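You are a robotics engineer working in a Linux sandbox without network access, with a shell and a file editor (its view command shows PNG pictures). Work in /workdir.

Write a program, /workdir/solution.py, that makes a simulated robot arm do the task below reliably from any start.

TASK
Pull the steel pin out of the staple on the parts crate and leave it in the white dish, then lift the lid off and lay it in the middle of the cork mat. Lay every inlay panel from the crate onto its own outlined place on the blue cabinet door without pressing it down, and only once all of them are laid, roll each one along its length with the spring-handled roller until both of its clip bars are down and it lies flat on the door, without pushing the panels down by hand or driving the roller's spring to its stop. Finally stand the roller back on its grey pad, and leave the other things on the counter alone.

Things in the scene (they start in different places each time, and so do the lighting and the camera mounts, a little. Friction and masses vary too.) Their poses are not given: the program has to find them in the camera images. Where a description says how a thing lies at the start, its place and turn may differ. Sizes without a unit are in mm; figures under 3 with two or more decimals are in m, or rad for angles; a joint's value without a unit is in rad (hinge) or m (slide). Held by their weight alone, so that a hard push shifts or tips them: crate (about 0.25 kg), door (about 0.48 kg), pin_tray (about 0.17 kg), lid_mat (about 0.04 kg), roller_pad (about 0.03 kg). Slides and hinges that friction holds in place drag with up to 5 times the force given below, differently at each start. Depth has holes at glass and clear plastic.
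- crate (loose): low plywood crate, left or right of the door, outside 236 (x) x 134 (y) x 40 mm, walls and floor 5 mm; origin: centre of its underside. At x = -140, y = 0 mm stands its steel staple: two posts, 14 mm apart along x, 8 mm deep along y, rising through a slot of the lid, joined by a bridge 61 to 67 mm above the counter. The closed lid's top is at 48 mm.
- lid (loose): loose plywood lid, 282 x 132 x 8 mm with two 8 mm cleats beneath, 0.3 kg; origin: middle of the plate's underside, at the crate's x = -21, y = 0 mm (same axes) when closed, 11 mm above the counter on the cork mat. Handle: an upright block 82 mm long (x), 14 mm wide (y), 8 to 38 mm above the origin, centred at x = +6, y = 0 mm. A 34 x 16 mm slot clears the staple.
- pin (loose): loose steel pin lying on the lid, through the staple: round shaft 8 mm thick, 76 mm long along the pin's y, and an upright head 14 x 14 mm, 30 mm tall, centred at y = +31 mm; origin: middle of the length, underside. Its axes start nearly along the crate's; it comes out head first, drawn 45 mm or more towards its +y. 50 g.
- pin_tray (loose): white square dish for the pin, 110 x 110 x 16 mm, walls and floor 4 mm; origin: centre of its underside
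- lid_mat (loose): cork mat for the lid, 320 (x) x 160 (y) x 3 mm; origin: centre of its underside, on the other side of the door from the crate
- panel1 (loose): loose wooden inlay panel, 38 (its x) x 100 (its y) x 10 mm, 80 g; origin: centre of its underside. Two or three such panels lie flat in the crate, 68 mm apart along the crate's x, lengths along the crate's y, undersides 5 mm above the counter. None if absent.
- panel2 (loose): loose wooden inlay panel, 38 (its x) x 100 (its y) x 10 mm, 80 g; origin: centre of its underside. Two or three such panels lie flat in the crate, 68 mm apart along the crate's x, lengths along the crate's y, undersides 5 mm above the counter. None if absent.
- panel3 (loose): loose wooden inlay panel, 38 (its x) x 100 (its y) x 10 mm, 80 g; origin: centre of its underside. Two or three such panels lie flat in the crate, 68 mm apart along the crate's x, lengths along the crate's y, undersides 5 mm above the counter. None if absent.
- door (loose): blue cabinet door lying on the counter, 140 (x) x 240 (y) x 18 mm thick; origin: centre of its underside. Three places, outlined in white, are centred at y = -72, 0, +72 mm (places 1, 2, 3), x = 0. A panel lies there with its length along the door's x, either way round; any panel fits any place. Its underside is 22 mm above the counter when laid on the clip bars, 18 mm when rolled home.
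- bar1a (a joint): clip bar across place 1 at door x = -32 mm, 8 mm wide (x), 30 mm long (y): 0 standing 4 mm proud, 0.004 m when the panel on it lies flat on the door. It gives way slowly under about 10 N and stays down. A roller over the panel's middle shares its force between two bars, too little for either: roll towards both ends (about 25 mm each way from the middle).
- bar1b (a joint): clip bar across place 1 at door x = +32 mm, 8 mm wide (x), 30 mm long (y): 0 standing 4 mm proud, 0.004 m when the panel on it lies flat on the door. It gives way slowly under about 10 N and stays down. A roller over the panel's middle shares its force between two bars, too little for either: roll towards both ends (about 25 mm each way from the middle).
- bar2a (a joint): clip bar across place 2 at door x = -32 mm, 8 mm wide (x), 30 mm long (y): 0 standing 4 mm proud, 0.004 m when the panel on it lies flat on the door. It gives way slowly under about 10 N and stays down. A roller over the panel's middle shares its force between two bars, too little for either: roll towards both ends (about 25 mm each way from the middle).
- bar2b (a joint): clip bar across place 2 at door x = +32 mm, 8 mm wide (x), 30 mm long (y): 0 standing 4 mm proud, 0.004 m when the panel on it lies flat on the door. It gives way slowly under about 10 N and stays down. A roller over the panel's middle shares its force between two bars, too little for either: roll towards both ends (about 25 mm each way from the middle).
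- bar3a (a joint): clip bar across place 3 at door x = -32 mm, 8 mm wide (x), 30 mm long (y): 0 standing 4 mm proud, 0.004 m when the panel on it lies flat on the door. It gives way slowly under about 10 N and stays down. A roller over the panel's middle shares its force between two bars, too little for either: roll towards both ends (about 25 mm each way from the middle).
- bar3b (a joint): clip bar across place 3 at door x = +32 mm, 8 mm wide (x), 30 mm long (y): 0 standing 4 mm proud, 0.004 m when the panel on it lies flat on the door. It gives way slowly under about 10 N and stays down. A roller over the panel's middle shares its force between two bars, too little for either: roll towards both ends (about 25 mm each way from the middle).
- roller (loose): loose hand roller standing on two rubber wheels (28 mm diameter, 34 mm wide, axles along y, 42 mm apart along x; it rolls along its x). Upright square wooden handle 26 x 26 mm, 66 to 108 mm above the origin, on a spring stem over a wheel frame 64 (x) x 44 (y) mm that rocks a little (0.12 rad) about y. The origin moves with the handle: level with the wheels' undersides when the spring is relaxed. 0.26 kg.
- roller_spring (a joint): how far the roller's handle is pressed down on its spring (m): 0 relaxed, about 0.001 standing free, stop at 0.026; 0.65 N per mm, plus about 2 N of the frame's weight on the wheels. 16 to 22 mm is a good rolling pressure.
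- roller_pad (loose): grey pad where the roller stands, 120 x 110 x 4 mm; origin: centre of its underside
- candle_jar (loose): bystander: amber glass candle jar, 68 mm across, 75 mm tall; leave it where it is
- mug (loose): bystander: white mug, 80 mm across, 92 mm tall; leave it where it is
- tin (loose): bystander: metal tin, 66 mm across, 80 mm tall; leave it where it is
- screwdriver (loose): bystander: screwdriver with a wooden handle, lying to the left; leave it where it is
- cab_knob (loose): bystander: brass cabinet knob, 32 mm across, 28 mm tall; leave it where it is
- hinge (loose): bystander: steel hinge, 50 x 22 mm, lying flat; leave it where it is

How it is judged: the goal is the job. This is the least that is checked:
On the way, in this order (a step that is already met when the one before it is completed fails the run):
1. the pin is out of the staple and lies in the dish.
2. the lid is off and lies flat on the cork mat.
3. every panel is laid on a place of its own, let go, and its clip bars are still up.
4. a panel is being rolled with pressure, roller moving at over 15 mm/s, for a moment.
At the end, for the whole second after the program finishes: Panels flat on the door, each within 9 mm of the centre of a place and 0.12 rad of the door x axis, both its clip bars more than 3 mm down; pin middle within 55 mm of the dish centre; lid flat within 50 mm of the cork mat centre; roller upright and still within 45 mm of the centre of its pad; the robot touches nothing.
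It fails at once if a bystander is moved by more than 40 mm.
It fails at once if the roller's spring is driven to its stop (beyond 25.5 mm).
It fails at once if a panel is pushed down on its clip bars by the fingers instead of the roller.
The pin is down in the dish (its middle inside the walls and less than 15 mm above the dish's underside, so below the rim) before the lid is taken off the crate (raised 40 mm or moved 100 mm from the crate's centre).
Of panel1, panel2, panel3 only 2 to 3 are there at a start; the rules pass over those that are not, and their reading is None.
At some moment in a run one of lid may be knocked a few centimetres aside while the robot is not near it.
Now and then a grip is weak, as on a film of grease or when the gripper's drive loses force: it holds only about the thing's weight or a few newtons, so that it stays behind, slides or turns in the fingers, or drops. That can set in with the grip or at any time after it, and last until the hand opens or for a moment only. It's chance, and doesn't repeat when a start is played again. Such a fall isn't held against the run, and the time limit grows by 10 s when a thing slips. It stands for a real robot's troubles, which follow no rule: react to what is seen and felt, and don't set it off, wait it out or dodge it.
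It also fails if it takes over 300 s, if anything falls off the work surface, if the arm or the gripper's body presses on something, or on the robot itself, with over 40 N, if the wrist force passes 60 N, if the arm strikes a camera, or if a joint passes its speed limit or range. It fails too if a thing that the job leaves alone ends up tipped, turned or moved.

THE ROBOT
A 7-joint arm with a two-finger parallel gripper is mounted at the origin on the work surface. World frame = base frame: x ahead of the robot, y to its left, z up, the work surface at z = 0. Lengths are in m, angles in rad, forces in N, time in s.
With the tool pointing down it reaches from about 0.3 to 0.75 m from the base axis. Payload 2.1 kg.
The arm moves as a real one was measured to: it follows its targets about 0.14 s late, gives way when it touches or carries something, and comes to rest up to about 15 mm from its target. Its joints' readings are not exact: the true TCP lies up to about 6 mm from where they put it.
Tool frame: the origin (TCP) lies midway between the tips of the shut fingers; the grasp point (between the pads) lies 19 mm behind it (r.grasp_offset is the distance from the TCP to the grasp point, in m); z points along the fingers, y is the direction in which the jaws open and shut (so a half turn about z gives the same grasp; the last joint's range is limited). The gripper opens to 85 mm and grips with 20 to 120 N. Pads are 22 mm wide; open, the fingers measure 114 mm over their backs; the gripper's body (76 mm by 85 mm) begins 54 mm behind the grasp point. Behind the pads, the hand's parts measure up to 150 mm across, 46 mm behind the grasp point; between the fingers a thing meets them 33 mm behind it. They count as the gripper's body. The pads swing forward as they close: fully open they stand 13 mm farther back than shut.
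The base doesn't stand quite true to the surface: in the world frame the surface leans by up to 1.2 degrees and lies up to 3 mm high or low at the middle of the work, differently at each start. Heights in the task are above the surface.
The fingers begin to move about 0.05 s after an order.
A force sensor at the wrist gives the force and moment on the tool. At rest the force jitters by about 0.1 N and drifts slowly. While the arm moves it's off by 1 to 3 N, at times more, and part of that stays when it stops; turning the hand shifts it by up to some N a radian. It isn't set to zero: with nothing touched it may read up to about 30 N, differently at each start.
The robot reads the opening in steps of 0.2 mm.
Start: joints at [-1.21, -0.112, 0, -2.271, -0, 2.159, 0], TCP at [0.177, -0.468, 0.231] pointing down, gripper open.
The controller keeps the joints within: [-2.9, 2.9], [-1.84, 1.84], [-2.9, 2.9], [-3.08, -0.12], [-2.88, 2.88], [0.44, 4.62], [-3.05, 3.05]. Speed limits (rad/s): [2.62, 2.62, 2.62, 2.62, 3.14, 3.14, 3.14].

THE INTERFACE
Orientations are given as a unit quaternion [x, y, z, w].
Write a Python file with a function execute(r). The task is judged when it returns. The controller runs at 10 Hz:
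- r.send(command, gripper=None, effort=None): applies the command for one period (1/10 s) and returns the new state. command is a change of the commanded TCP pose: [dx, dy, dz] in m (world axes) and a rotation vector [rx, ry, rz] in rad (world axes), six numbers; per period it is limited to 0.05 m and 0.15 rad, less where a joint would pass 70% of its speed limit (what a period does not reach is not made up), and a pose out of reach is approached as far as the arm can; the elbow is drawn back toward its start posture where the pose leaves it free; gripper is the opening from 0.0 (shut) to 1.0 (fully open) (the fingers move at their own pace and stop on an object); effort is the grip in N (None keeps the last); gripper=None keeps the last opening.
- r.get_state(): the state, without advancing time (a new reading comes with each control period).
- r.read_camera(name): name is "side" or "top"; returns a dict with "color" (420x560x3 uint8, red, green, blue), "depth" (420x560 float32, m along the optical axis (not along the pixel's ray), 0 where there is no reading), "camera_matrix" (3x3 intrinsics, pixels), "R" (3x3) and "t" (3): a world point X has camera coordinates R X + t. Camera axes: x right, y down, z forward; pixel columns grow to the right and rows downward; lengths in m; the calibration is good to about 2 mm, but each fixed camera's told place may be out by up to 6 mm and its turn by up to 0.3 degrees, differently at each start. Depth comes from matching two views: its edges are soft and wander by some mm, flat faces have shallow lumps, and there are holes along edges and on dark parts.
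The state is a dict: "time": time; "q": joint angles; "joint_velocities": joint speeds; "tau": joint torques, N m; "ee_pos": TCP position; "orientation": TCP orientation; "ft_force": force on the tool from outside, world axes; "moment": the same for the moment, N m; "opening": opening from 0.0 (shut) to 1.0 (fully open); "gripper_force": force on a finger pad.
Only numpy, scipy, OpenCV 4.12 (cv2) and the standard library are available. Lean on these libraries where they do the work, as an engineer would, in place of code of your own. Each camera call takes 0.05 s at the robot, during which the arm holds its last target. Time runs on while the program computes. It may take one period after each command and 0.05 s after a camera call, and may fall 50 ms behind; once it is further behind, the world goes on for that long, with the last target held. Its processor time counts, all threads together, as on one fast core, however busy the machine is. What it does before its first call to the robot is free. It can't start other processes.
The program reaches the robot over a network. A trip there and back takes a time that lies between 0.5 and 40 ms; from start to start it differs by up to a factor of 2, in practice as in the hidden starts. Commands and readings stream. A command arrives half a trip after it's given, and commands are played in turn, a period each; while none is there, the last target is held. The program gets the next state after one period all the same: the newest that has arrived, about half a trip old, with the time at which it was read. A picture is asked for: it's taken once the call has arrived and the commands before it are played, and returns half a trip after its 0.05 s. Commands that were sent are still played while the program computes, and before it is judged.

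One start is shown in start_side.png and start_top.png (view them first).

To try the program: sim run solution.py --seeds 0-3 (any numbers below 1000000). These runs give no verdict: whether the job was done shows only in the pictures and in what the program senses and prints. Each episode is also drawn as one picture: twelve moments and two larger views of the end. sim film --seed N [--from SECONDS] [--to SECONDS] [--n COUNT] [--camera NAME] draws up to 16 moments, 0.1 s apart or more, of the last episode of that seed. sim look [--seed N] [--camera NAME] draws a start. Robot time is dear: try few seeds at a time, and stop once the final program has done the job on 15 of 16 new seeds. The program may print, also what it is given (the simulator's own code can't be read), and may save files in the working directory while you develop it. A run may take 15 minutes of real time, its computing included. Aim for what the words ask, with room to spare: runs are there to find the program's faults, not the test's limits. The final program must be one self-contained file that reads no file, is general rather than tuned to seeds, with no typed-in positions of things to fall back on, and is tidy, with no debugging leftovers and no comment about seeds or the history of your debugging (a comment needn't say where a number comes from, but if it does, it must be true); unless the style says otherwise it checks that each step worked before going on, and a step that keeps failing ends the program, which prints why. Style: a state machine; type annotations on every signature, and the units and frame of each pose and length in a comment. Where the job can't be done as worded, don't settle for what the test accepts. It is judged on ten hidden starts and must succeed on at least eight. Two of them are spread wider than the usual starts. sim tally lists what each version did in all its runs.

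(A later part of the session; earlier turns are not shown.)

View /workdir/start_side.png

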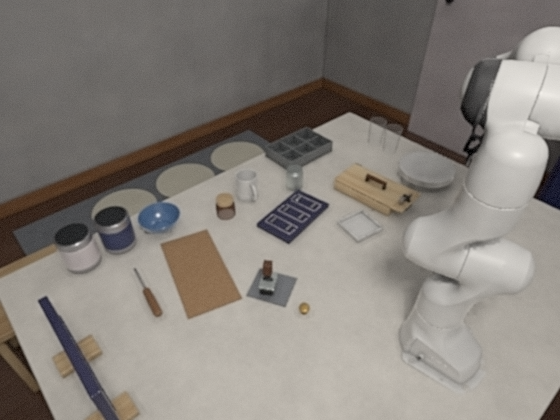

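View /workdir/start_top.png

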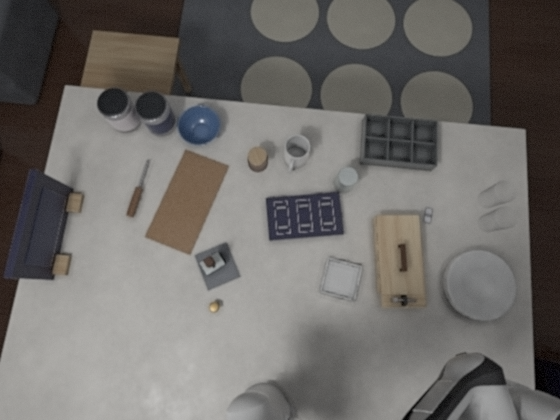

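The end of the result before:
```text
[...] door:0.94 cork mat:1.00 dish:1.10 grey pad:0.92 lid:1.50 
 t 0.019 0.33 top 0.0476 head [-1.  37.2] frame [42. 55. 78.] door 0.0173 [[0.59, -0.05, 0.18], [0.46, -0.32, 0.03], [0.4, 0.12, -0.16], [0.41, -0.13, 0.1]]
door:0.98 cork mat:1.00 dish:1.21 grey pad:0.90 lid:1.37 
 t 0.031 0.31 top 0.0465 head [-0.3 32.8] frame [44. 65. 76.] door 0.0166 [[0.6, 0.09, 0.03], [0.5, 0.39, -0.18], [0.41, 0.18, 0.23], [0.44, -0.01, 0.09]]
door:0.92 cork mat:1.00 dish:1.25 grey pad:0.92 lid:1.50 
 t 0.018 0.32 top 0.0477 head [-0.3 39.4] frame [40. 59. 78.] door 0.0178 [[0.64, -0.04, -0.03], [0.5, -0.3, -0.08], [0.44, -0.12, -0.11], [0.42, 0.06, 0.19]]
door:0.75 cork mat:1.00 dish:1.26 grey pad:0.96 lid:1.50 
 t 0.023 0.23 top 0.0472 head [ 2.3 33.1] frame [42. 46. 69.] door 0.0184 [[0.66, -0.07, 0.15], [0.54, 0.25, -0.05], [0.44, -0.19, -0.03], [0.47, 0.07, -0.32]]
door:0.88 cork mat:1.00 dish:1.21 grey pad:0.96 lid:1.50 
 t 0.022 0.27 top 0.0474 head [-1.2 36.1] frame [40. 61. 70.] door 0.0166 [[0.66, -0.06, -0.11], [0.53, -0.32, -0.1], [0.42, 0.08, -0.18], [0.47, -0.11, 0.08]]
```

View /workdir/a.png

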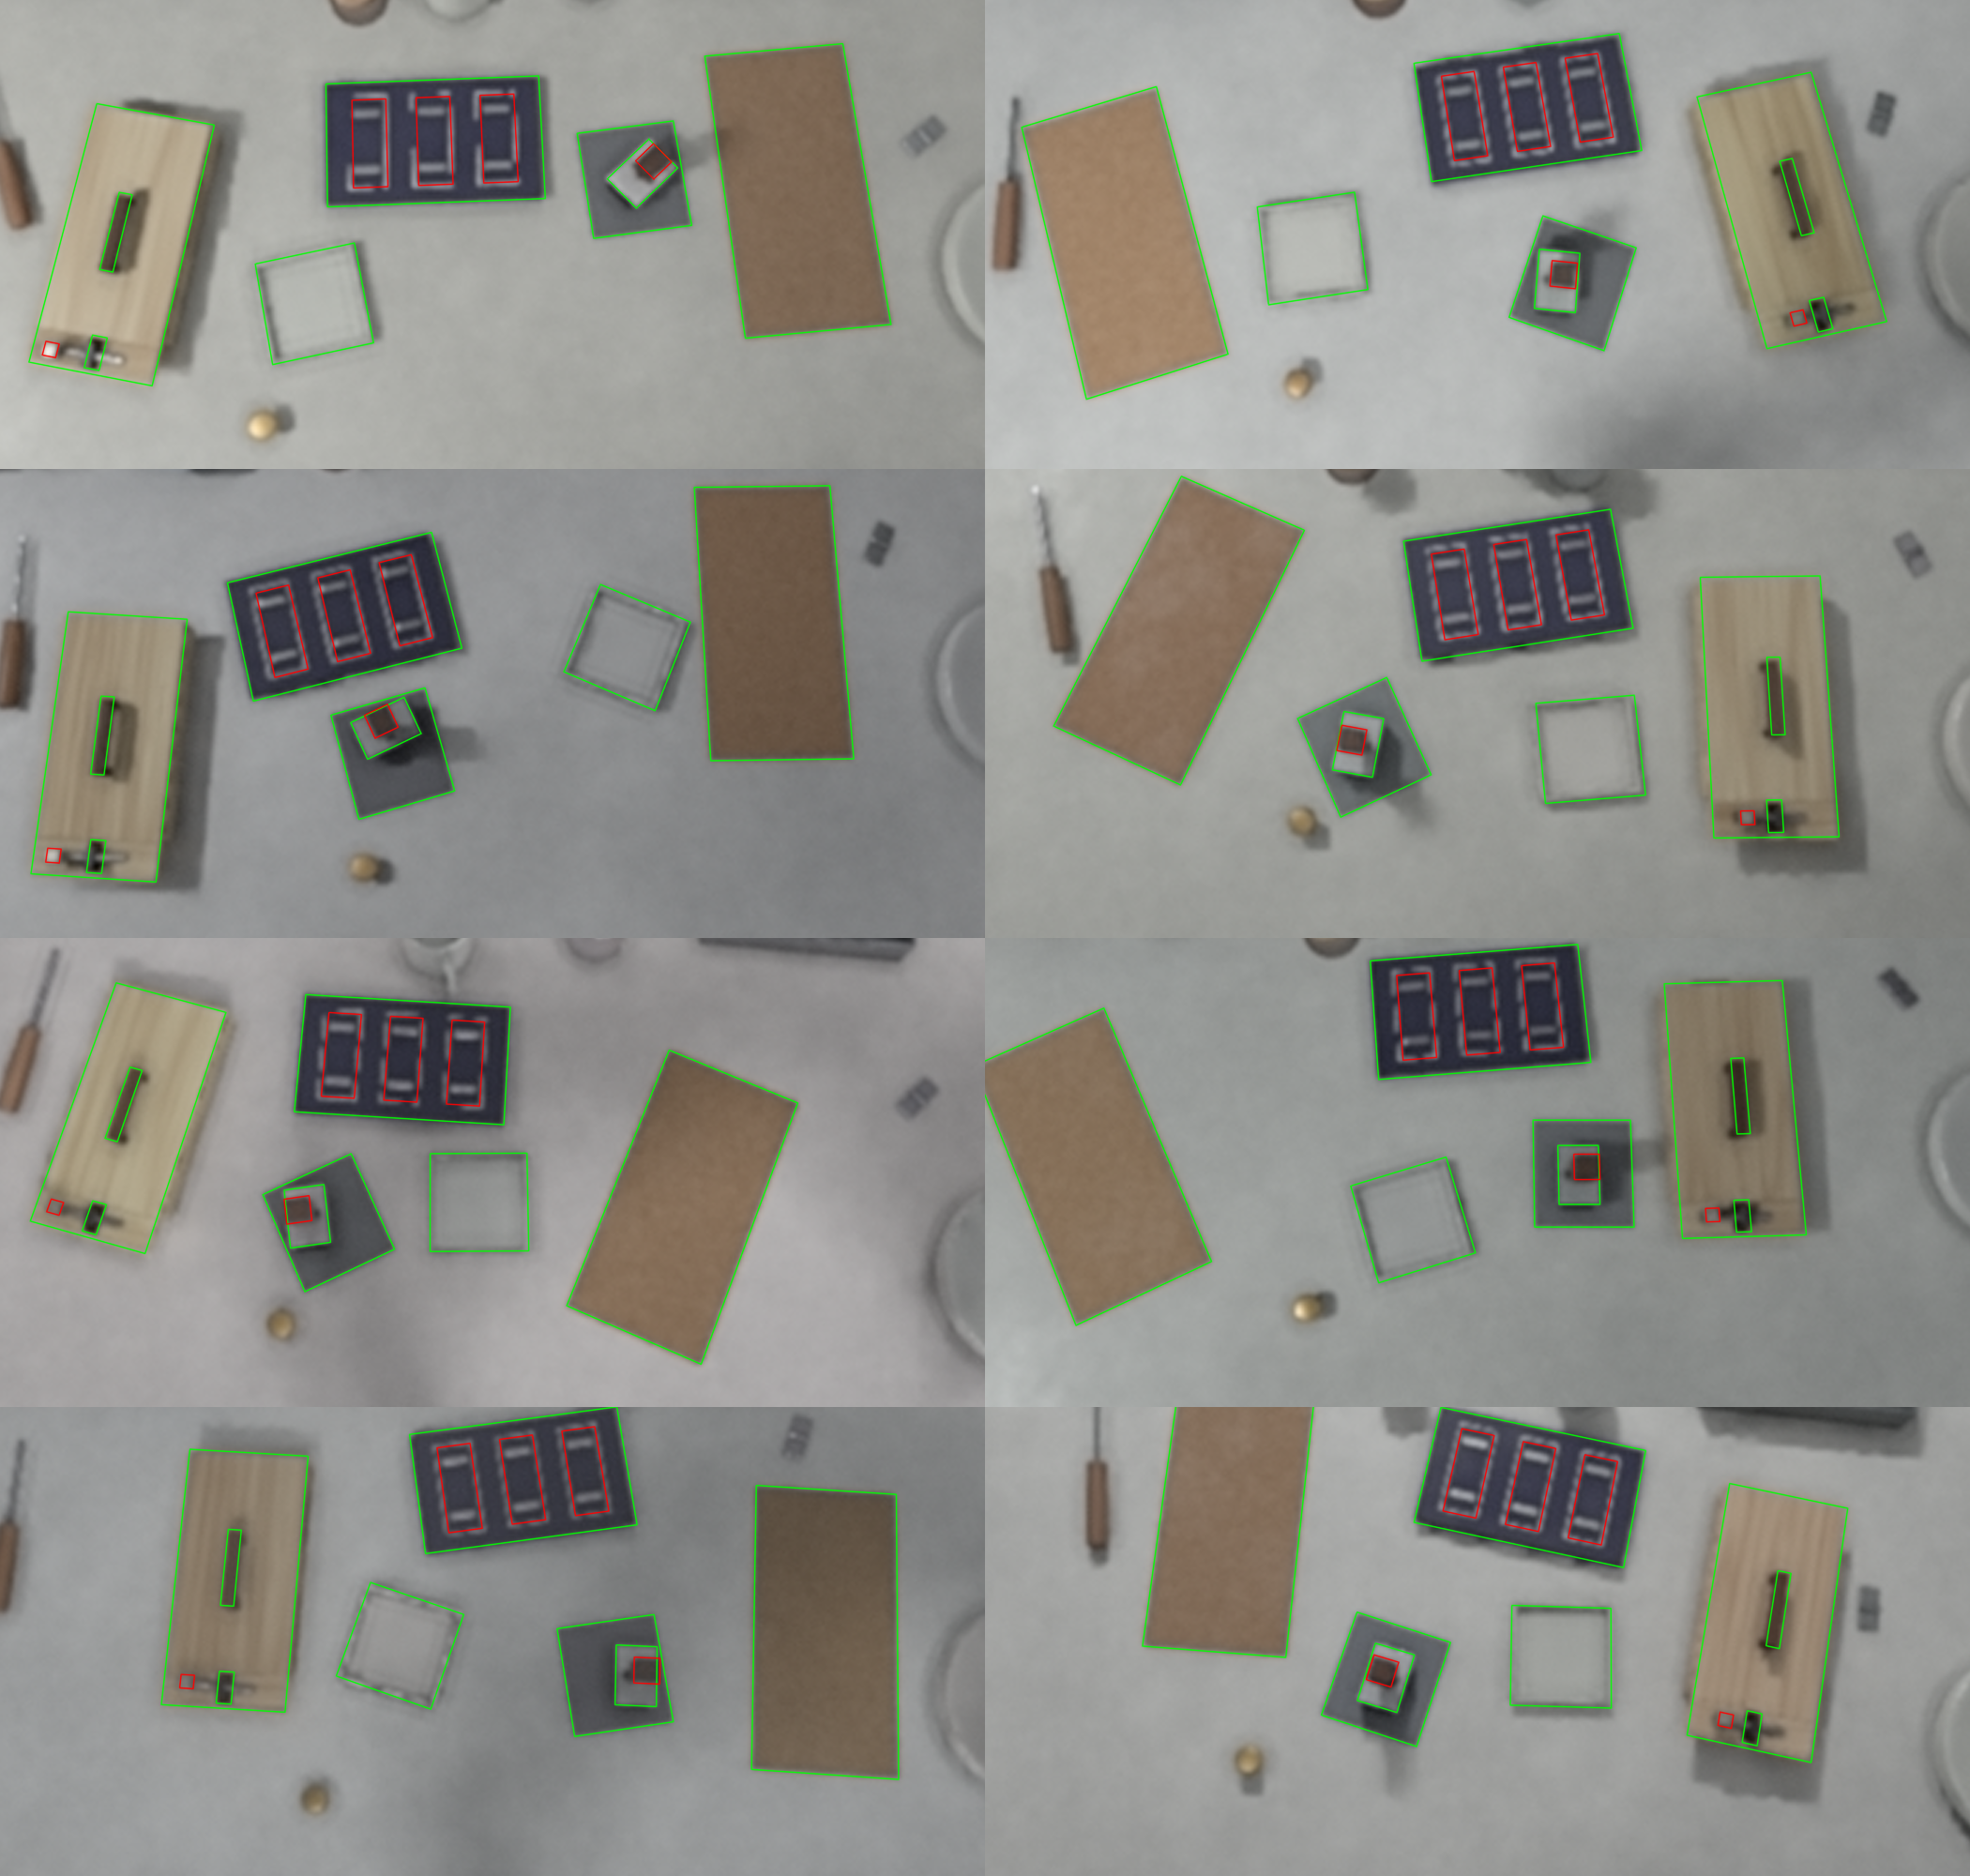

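```bash
cd /workdir; cat > src/d_arm.py <<'E'
# ---------------------------------------------------------------------------------- the arm

PERIOD = 0.1  # s
FULL_OPENING = 0.085  # m
# The arm's links as modified Denavit-Hartenberg rows: a (m), d (m), alpha (rad).
LINKS = ((0.0, 0.333, 0.0), (0.0, 0.0, -np.pi / 2), (0.0, 0.316, np.pi / 2), (0.0825, 0.0, np.pi / 2),
         (-0.0825, 0.384, -np.pi / 2), (0.0, 0.0, np.pi / 2), (0.088, 0.0, np.pi / 2))
# Model of how the arm gives way: springs in the joints and at the TCP, and dry friction.
JOINT_STIFFNESS = np.diag([40.0, 30.0, 50.0, 25.0, 35.0, 25.0, 10.0])  # N m/rad
TCP_STIFFNESS = np.diag([400.0, 400.0, 400.0, 15.0, 15.0, 15.0])  # N/m, N m/rad
JOINT_FRICTION = np.array([0.4, 0.95, 0.4, 0.95, 0.55, 0.3, 0.26])  # N m, the part that is compensated
DEAD_BAND = np.repeat([0.0005, 0.004], 3)  # m, rad: errors left alone
TRIM_LIMIT = np.repeat([0.02, 0.05], 3)  # m, rad

TRAVEL_HEIGHT = 0.15  # m, TCP above the counter: clear of the roller and the bystanders


def link_frames(joints: Array) -> Array:
    """The frames (n, 4, 4) of the first n links in the base frame, for n joint angles (rad)."""
    frames = [np.eye(4)]
    for (a, d, alpha), angle in zip(LINKS, joints):
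        c, s, ca, sa = np.cos(angle), np.sin(angle), np.cos(alpha), np.sin(alpha)
        frames.append(frames[-1] @ [[c, -s, 0, a], [s * ca, c * ca, -sa, -sa * d],
                                    [s * sa, c * sa, ca, ca * d], [0, 0, 0, 1]])
    return np.array(frames[1:])


def pad_setback(width: float) -> float:
    """How far (m) the fingertips stand behind the TCP when they are `width` m apart."""
    return 0.057 - float(np.sqrt(0.057 ** 2 - (width / 2 - 0.005) ** 2))


class Tool(NamedTuple):
    """A TCP pose in the base frame: position in m, and orientation."""

    position: Array
    rotation: Rotation

    def minus(self, other: Tool) -> Array:
        """The move from the other pose to this one: 3 lengths (m) and a rotation vector (rad)."""
        return np.r_[self.position - other.position, (self.rotation * other.rotation.inv()).as_rotvec()]

    def plus(self, move: Array) -> Tool:
        return Tool(self.position + move[:3], Rotation.from_rotvec(move[3:]) * self.rotation)


class Arm:
    """Steers the downward-pointing hand to goals (x, y, z, yaw) in the counter frame (m, rad).

    Yaw is the direction of the tool's x axis; the jaws close at right angles to it.
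    """

    def __init__(self, robot: Any) -> None:
        self.robot = robot
        self.state = robot.get_state()
        self.counter = Counter()
        self.commanded = self.tool
        self.wanted = [self.tool] * 3  # the last three references, oldest first
        self.goal = self.where
        self.trim = np.zeros(6)  # integrated tracking error: m, rad
        self.sliding = np.zeros(7)  # for each joint, -1..1: which way friction is being overcome
        self.push = 0.0  # N, downward force that the hand is expected to exert
        self.jaws, self.effort = FULL_OPENING, 40.0  # m, N: as ordered

    @property
    def time(self) -> float:
        return float(self.state["time"])

    @property
    def tool(self) -> Tool:
        return Tool(np.array(self.state["ee_pos"]), Rotation.from_quat(self.state["orientation"]))

    @property
    def where(self) -> Array:
        """The hand's measured (x, y, z, yaw) in the counter frame."""
        position, rotation = self.tool
        x, y, z = self.counter.from_base(position)
        axis, bearing = rotation.apply([1.0, 0.0, 0.0]), np.arctan2(y, x)
        return np.array([x, y, z, bearing + wrap(np.arctan2(axis[1], axis[0]) - bearing, 2 * np.pi)])

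    @property
    def pose(self) -> Pose:
        return Pose(*self.where[[0, 1, 3]])

    @property
    def width(self) -> float:
        """The measured gap between the pads, m."""
        return float(self.state["opening"]) * FULL_OPENING

    @property
    def force(self) -> Array:
        """Wrist force (N, base frame), with the sensor's unknown offset in it."""
        return np.array(self.state["ft_force"])

    def step(self, goal: Array) -> None:
        """One control period toward the goal, making up for joint friction, sag and the push."""
        self.goal = np.array(goal, float)
        downward = self.counter.rotation * Rotation.from_euler("xz", [np.pi, goal[3]])
        wanted, tool = Tool(self.counter.to_base(self.goal[:3]), downward), self.tool
        advance = wanted.minus(self.wanted[-1])
        error = (self.wanted[0].minus(tool) + self.wanted[1].minus(tool)) / 2  # the arm follows this late
        error -= np.clip(error, -DEAD_BAND, DEAD_BAND)
        if np.linalg.norm(advance[:3]) > 0.008 or np.linalg.norm(advance[3:]) > 0.02:
            error[:] = 0.0  # at speed the error is mostly lag
        self.wanted = self.wanted[1:] + [wanted]

        frames = link_frames(self.state["q"])
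        axes = frames[:, :3, 2]
        jacobian = np.c_[np.cross(axes, tool.position - frames[:, :3, 3]), axes].T
        self.trim = np.clip(self.trim + 0.25 * error, -TRIM_LIMIT, TRIM_LIMIT)
        self.sliding = np.clip(self.sliding + np.linalg.pinv(jacobian) @ (advance + 0.5 * error) / 0.004, -1, 1)
        torque = JOINT_FRICTION * self.sliding - self.push * jacobian[2]
        lead = jacobian @ np.linalg.solve(jacobian.T @ TCP_STIFFNESS @ jacobian + JOINT_STIFFNESS, torque)
        command = wanted.plus(self.trim + lead)
        self._send(command.minus(self.commanded))
        self.commanded = command

    def _send(self, change: Array) -> None:
        self.state = self.robot.send(change, gripper=self.jaws / FULL_OPENING, effort=self.effort)

    def rest(self, periods: int) -> Array:
        """Leave the command as it is; returns the mean wrist force (N, base frame) of the later periods."""
        forces = []
        for _ in range(periods):
            self._send(np.zeros(6))
            forces.append(self.force)
        return np.mean(forces[periods // 2:], axis=0)

    def settle(self, tolerance: float = 0.0012, periods: int = 15) -> None:
        """Hold the goal until the hand has stayed within `tolerance` m of it, or the periods are up."""
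        steady = 0
        for _ in range(periods):
            self.step(self.goal)
            error = np.abs(self.where - self.goal)
            steady = steady + 1 if max(np.hypot(*error[:2]), error[2], error[3] / 10) < tolerance else 0
            if steady == 2:
                return

    def follow(self, path: Callable[[float], Array], seconds: float, watch: Callable[[], None] | None) -> None:
        """Run smoothly along path(0..1), calling `watch` after each period."""
        count = int(seconds / PERIOD) + 1
        for u in np.arange(1, count + 1) / count:
            self.step(path(u * u * (3 - 2 * u)))
            if watch:
                watch()

    @staticmethod
    def duration(length: float, turn: float, speed: float) -> float:
        """Seconds for a smooth move of `length` m and `turn` rad that peaks at `speed` m/s."""
        return max(1.5 * length / speed, np.sqrt(6 * length / 1.0), 1.5 * abs(turn) / 1.2)

    def line(self, goal: Array, speed: float = 0.25, watch: Callable[[], None] | None = None) -> None:
        start, span = self.goal, goal - self.goal
        self.follow(lambda u: start + u * span, self.duration(np.linalg.norm(span[:3]), span[3], speed), watch)

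    def to_height(self, z: float, speed: float = 0.25, watch: Callable[[], None] | None = None) -> None:
        self.line(np.r_[self.goal[:2], z, self.goal[3]], speed, watch)

    def swing(self, pose: Pose, z: float, speed: float = 0.4, watch: Callable[[], None] | None = None) -> None:
        """Go to the pose at height z along an arc around the base."""
        start = np.r_[np.hypot(*self.goal[:2]), np.arctan2(self.goal[1], self.goal[0]), self.goal[2:]]
        span = np.array([np.hypot(pose.x, pose.y), np.arctan2(pose.y, pose.x), z, pose.yaw]) - start

        def path(u: float) -> Array:
            radius, bearing, height, yaw = start + u * span
            return np.array([radius * np.cos(bearing), radius * np.sin(bearing), height, yaw])
        length = np.linalg.norm(span[:3] * [1.0, start[0] + span[0] / 2, 1.0])
        turn = max(abs(span[1]), abs(span[3]), abs(span[3] - span[1]) / 1.5)
        self.follow(path, self.duration(length, turn, speed), watch)

    def travel(self, pose: Pose, z: float = TRAVEL_HEIGHT) -> None:
        """With an empty hand: rise clear of everything and go above the pose."""
        if self.goal[2] < TRAVEL_HEIGHT - 0.001:
            self.to_height(TRAVEL_HEIGHT)
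        self.swing(pose, z)

    def feel_down(self, z: float, speed: float, limit: float) -> bool:
        """Sink at `speed` m/s to height z, unless an upward force of `limit` N stops the hand: then True."""
        free = self.force[2]
        while self.goal[2] > z:
            self.step(np.r_[self.goal[:2], max(z, self.goal[2] - speed * PERIOD), self.goal[3]])
            if self.force[2] - free > limit:
                self.goal[2] = self.where[2]
                self.wanted = [self.tool] * 3
                return True
            free += 0.2 * (self.force[2] - free) * (self.force[2] - free < limit / 3)
        return False

    def set_jaws(self, width: float, effort: float | None = None, speed: float = 0.08) -> None:
        """Move the fingers at `speed` m/s to `width` m apart, or until they stop on something."""
        self.effort = effort or self.effort
        self.jaws = self.width
        for _ in range(30):
            before = self.width
            self.jaws += np.clip(width - self.jaws, -speed * PERIOD, speed * PERIOD)
            self.rest(1)
            blocked = self.width - self.jaws > 0.006 and self.state["gripper_force"] > 5.0
            if abs(self.width - before) < 0.0005 and (blocked or self.jaws == width):
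                break
        self.jaws = width


def facing(pose: Pose, period: float = np.pi) -> Pose:
    """The pose turned by a multiple of `period` rad so that the last joint is nearest mid-range."""
    bearing = np.arctan2(pose.y, pose.x)
    return pose._replace(yaw=bearing + wrap(pose.yaw - bearing, period))


# ---------------------------------------------------------------------------------- hand-eye calibration

# The dark round cap on the wrist, in the frame of the last link at zero turn (z toward the fingers).
CAP_BEHIND, CAP_RADIUS, CAP_CROWN = 0.0727, 0.0336, 0.0056  # m
CAP_NORMAL = np.array([-0.2, 0.0, 1.0]) / np.hypot(0.2, 1.0)


class CapSighting(NamedTuple):
    """The wrist cap as the joints put it and as the camera saw it."""

    centre: Array  # m, base frame
    normal: Array  # base frame
    rim_rays: Array  # (n, 3), camera frame
    crown: Array  # m, camera frame


def sight_cap(photo: Photo, joints: Array) -> CapSighting | None:
    """Find the cap's rim in the photo, near where the joint angles (rad) put it."""
    frame = link_frames(np.r_[joints[:6], 0.0])[-1]
    centre, normal = frame[:3, 3] - CAP_BEHIND * frame[:3, 2], frame[:3, :3] @ CAP_NORMAL
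    angles = np.linspace(0, 2 * np.pi, 48, endpoint=False)[:, None]
    spokes = np.cos(angles) * frame[:3, 1] + np.sin(angles) * np.cross(normal, frame[:3, 1])
    grey = cv2.GaussianBlur(photo.colour.mean(axis=2), (0, 0), 0.7)

    def pixels(points: Array) -> Array:
        seen = (points @ photo.rotation.T + photo.shift) @ photo.matrix.T
        return seen / seen[..., 2:]

    def brightness(points: Array) -> Array:
        return map_coordinates(grey, np.moveaxis(pixels(points)[..., 1::-1], -1, 0), order=1)

    guesses = centre + patch((0.042, 0.042), 0.0, count=(21, 21))[:, None]
    contrast = brightness(guesses + (CAP_RADIUS + 0.002) * spokes) - brightness(guesses + (CAP_RADIUS - 0.002) * spokes)
    seen = guesses[contrast.mean(axis=1).argmax(), 0]
    radii = CAP_RADIUS + np.linspace(-0.004, 0.004, 33)
    profiles = brightness(seen + spokes[:, None] * radii[:, None])
    steps = profiles[:, 6:] - profiles[:, :-6]
    sharp = steps.max(axis=1) > 15
    column, row = np.round(pixels(seen)[:2]).astype(int)
    depths = photo.depth[max(row - 4, 0):row + 5, max(column - 4, 0):column + 5]
    if sharp.sum() < 30 or not np.any(depths > 0):
        return None
    rim = seen + spokes * radii[steps.argmax(axis=1) + 3, None]
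    to_ray = np.linalg.inv(photo.matrix).T
    return CapSighting(centre, normal, pixels(rim[sharp]) @ to_ray, pixels(seen) @ to_ray * np.median(depths[depths > 0]))


def camera_error(photo: Photo, sightings: Sequence[CapSighting]) -> Array:
    """The shift (m) and turn (rad) of the camera, base frame, that make it agree with the joints."""
    def misfit(error: Array) -> Array:
        camera = photo.corrected(error)
        eye = -camera.rotation.T @ camera.shift
        parts = [error / np.repeat([0.004, 0.003], 3)]
        for centre, normal, rim_rays, crown in sightings:
            rays = rim_rays @ camera.rotation
            rim = eye + rays * ((centre - eye) @ normal / (rays @ normal))[:, None]
            parts.append((np.linalg.norm(rim - centre, axis=1) - CAP_RADIUS) / 0.003)
            parts.append([((eye + crown @ camera.rotation - centre)[2] - CAP_CROWN) / 0.002])
        return np.concatenate(parts)
    return least_squares(misfit, np.zeros(6), x_scale=0.003, loss="soft_l1", f_scale=0.7).x


E
cat > src/e_job0.py <<'E'
import pickle
def execute(r):
    arm=Arm(r);D={'ph':[],'log':[]}
    send=arm._send
    def s2(c): send(c);D['log'].append((arm.time,arm.goal.copy(),arm.where,arm.force,arm.width,arm.state['gripper_force']))
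    arm._send=s2
    photo=lambda n=3:Photo.of([r.read_camera('top') for _ in range(n)])
    ph=photo(4);arm.counter=Counter().raised(View(ph,Counter()).plane);v=View(ph,arm.counter)
    door,mat,(lid,top)=find_door(v),find_mat(v),find_lid(v)
    sites=sorted([(mat,MAT_TOP),(door.shifted(-0.03,.036),DOOR_TOP),(lid.shifted(.085),LID_CLOSED_TOP)],key=lambda s:s[0].y)
    S=[];T=[]
    arm.jaws=0
    for p,z in sites:
        arm.travel(facing(p),.17);arm.rest(5);S.append(sight_cap(photo(1),arm.state['q']))
        arm.to_height(z+.016);arm.settle(.002,5)
        hit=arm.feel_down(z-.02,.012,3);T.append((arm.tool.position,z));print(hit,arm.where[2]-z,arm.time)
        arm.to_height(arm.goal[2]+.01);arm.rest(5);S.append(sight_cap(photo(1),arm.state['q']))
    print([s is not None for s in S]);err=camera_error(ph,[s for s in S if s]);print(err*1e3)
    ph=ph.corrected(err);c=Counter().raised(View(ph,Counter()).plane)
    pts=np.array([c.from_base(p)-[0,0,z] for p,z in T]);print(pts*1e3)
    sl,h=np.polyfit(pts[:,1],pts[:,2],1);arm.counter=c.raised(np.array([0,sl,h]));D['S']=S;D['T']=T
    def look():
        b=np.sign(arm.goal[1])*.95;arm.travel(Pose(.31*np.cos(b),.31*np.sin(b),b),.17);arm.rest(1)
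        p=photo().corrected(err);D['ph'].append((p,arm.counter));return View(p,arm.counter)
    v=View(ph,arm.counter);D['ph'].append((ph,arm.counter))
    lid,top=find_lid(v);dish=find_dish(v);mat=find_mat(v);head=find_pin_head(v,lid.shifted(SLOT_X),.048)
    g=facing(head.shifted(turn=np.pi/2));arm.jaws=.045;arm.travel(g);arm.to_height(.092);arm.settle(.002)
    print(arm.feel_down(.061,.04,6));arm.settle();f0=arm.rest(2);arm.set_jaws(0,40);print('pin',arm.width,arm.rest(2)-f0,arm.time)
    out=head.shifted(dy=.06);arm.line(arm.goal+[0,0,.002,0]);arm.line(np.r_[out.xy,arm.goal[2:]],.06);arm.to_height(.145)
    mid=dish._replace(yaw=head.yaw+wrap(dish.yaw+np.pi/4-head.yaw,np.pi/2));t=mid.shifted(dy=.031,turn=g.yaw-head.yaw)
    arm.swing(t,.145);arm.to_height(.026);arm.settle(.002,5);print(arm.feel_down(.01,.012,2.5),arm.where);arm.set_jaws(.03)
    v=look();lid,top=find_lid(v);print(top,arm.time)
    g=facing(lid.shifted(HANDLE_X));arm.jaws=.05;arm.travel(g);arm.to_height(top+.04);arm.settle(.002);arm.feel_down(top+.006,.04,6);arm.settle();f0=arm.rest(2)
    arm.set_jaws(0,80);print('lid',arm.width,arm.rest(2)-f0);arm.to_height(.09,.08);arm.to_height(.155);print(arm.rest(4)-f0)
    arm.swing(facing(mat),.155);arm.to_height(.035);arm.settle(.002,5);print(arm.feel_down(.01,.012,4),arm.where);arm.set_jaws(.04)
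    v=look();print(arm.time)
    pickle.dump(D,open(f'/workdir/data/j0_{r.read_camera("top")["t"][0]:.5f}.pkl','wb')) if 0 else None
    D['ph']=[(p.__dict__,c.__dict__) for p,c in D['ph']];D['S']=[tuple(s) if s else None for s in S]
    pickle.dump(D,open(f'/workdir/data/j0_{r.read_camera("top")["t"][0]:.5f}.pkl','wb'))
E
cat src/a_head.py src/b_vision.py src/d_arm.py src/e_job0.py > dev.py; sim run dev.py --seeds 0-3
```

```text
seed 0: ran (56.34 s)
  peaks (forces smoothed over 0.04 s; joint_speed as a share of its limit): {'wrist_N': 6.58, 'joint_speed': 0.41}
  printed:
    True 0.0034351459312156425 5.325
    True 0.0029034811915771633 12.1583
    True 0.003477271785101002 18.5917
    [True, True, True, True, True, True]
    [-4.72507938 -0.00830953  3.33000703 -1.54566083 -1.2133044   3.6370765 ]
    [[ 5.19793669e+02 -3.66559942e+02 -6.97389308e-01]
     [ 5.48579201e+02  6.83044330e+01 -5.95816886e-01]
     [ 5.55785106e+02  3.47857196e+02  3.98517623e-01]]
    False
    pin 0.012680327868852459 [ 0.02621535 -0.12399387  0.05873992] 27.3583
    True [0.41885958 0.19213623 0.01586296 0.96714646]
    0.048009391874074936 36.6583
    lid 0.01229016393442623 [-0.01532177  0.43700605  0.31917736]
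    [-0.26618784  0.0233576  -3.76921685]
    True [ 0.51979323 -0.36865804  0.02552632  0.06951224]
    54.7583
seed 1: ran (61.58 s)
  peaks (forces smoothed over 0.04 s; joint_speed as a share of its limit): {'wrist_N': 5.08, 'joint_speed': 0.39}
  printed:
    True 0.0016464858089562037 5.3583
    True -0.00048710513275362563 12.3167
    True -0.0027823011198514344 19.8667
    [True, True, True, True, True, True]
    [ 1.55911231 -3.38075921  6.48948412 -4.43345903 -3.83733159 -0.57530261]
    [[ 563.18208418 -334.64067055   -7.39663006]
     [ 579.50240336  -42.28311441   -8.28632608]
     [ 483.59481019  387.86562579   -8.27743865]]
    False
    pin 0.012875409836065574 [-0.13389329 -0.07724555  0.13035381] 30.25
    True [ 0.44493228  0.1836967   0.01657321 -0.66836508]
    0.04784450680017471 40.85
    lid 0.01229016393442623 [ 0.58860574 -0.86571996  0.20236459]
    [-0.03169761  0.25978409 -3.52036034]
    True [0.49091659 0.38175242 0.02674734 0.26083986]
    59.975
seed 2: ran (62.23 s)
  peaks (forces smoothed over 0.04 s; joint_speed as a share of its limit): {'wrist_N': 5.09, 'joint_speed': 0.41}
  printed:
    True -0.0029234169847803075 5.925
    True -0.003091672527684733 13.9583
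    True -0.0025603492435389494 20.4917
    [True, True, True, True, True, True]
    [-3.39073285  0.49027793  0.42227027 -1.4014648   0.66318919  0.1448305 ]
    [[ 536.64412966 -348.72045641   -3.76517091]
     [ 556.11468242  169.27961662   -3.16220719]
     [ 554.55683865  381.14793619   -2.32202104]]
    False
    pin 0.012875409836065574 [-0.28638994  0.15243851  0.23960614] 29.2583
    True [ 0.50891046 -0.14804141  0.01608384  1.83653005]
    0.04765027016401291 42.1583
    lid 0.012485245901639346 [-0.89712808 -1.00064034  2.32576911]
    [ 0.22173866 -0.00759581 -2.54412829]
    True [ 0.53455391 -0.35145103  0.02372468 -0.08966009]
    60.6583
seed 3: ran (58.0 s)
  peaks (forces smoothed over 0.04 s; joint_speed as a share of its limit): {'wrist_N': 6.35, 'joint_speed': 0.49}
  printed:
    True -0.003514084174215594 5.6167
    True -0.0031770287087636833 12.5417
    True -0.0019914202880519237 19.875
    [True, True, True, True, True, True]
    [-0.51877544  1.26826545  1.31383751  1.69535381 -1.20053934 -0.04508723]
    [[ 541.61703751 -316.79128473   -4.51606502]
     [ 554.14877077  -19.53766811   -4.69948562]
     [ 535.06614558  334.51987368   -4.09332193]]
    False
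    pin 0.012680327868852459 [ 0.1298188  -0.01701626  0.26633236] 29.6333
    True [ 0.42517001 -0.10413773  0.01631588 -2.2645885 ]
    0.04830201715230942 38.7333
    lid 0.01229016393442623 [ 0.22697802 -0.13872923  0.03712843]
    [ 0.02389012 -0.3805199  -2.5287144 ]
    True [ 0.53597551  0.33692395  0.02649446 -0.39898076]
    56.4333
seed 0 drawn, picture: /workdir/pics/film_16_0.png
seed 1 drawn, picture: /workdir/pics/film_16_1.png
seed 2 drawn, picture: /workdir/pics/film_16_2.png
seed 3 drawn, picture: /workdir/pics/film_16_3.png
4 run
```

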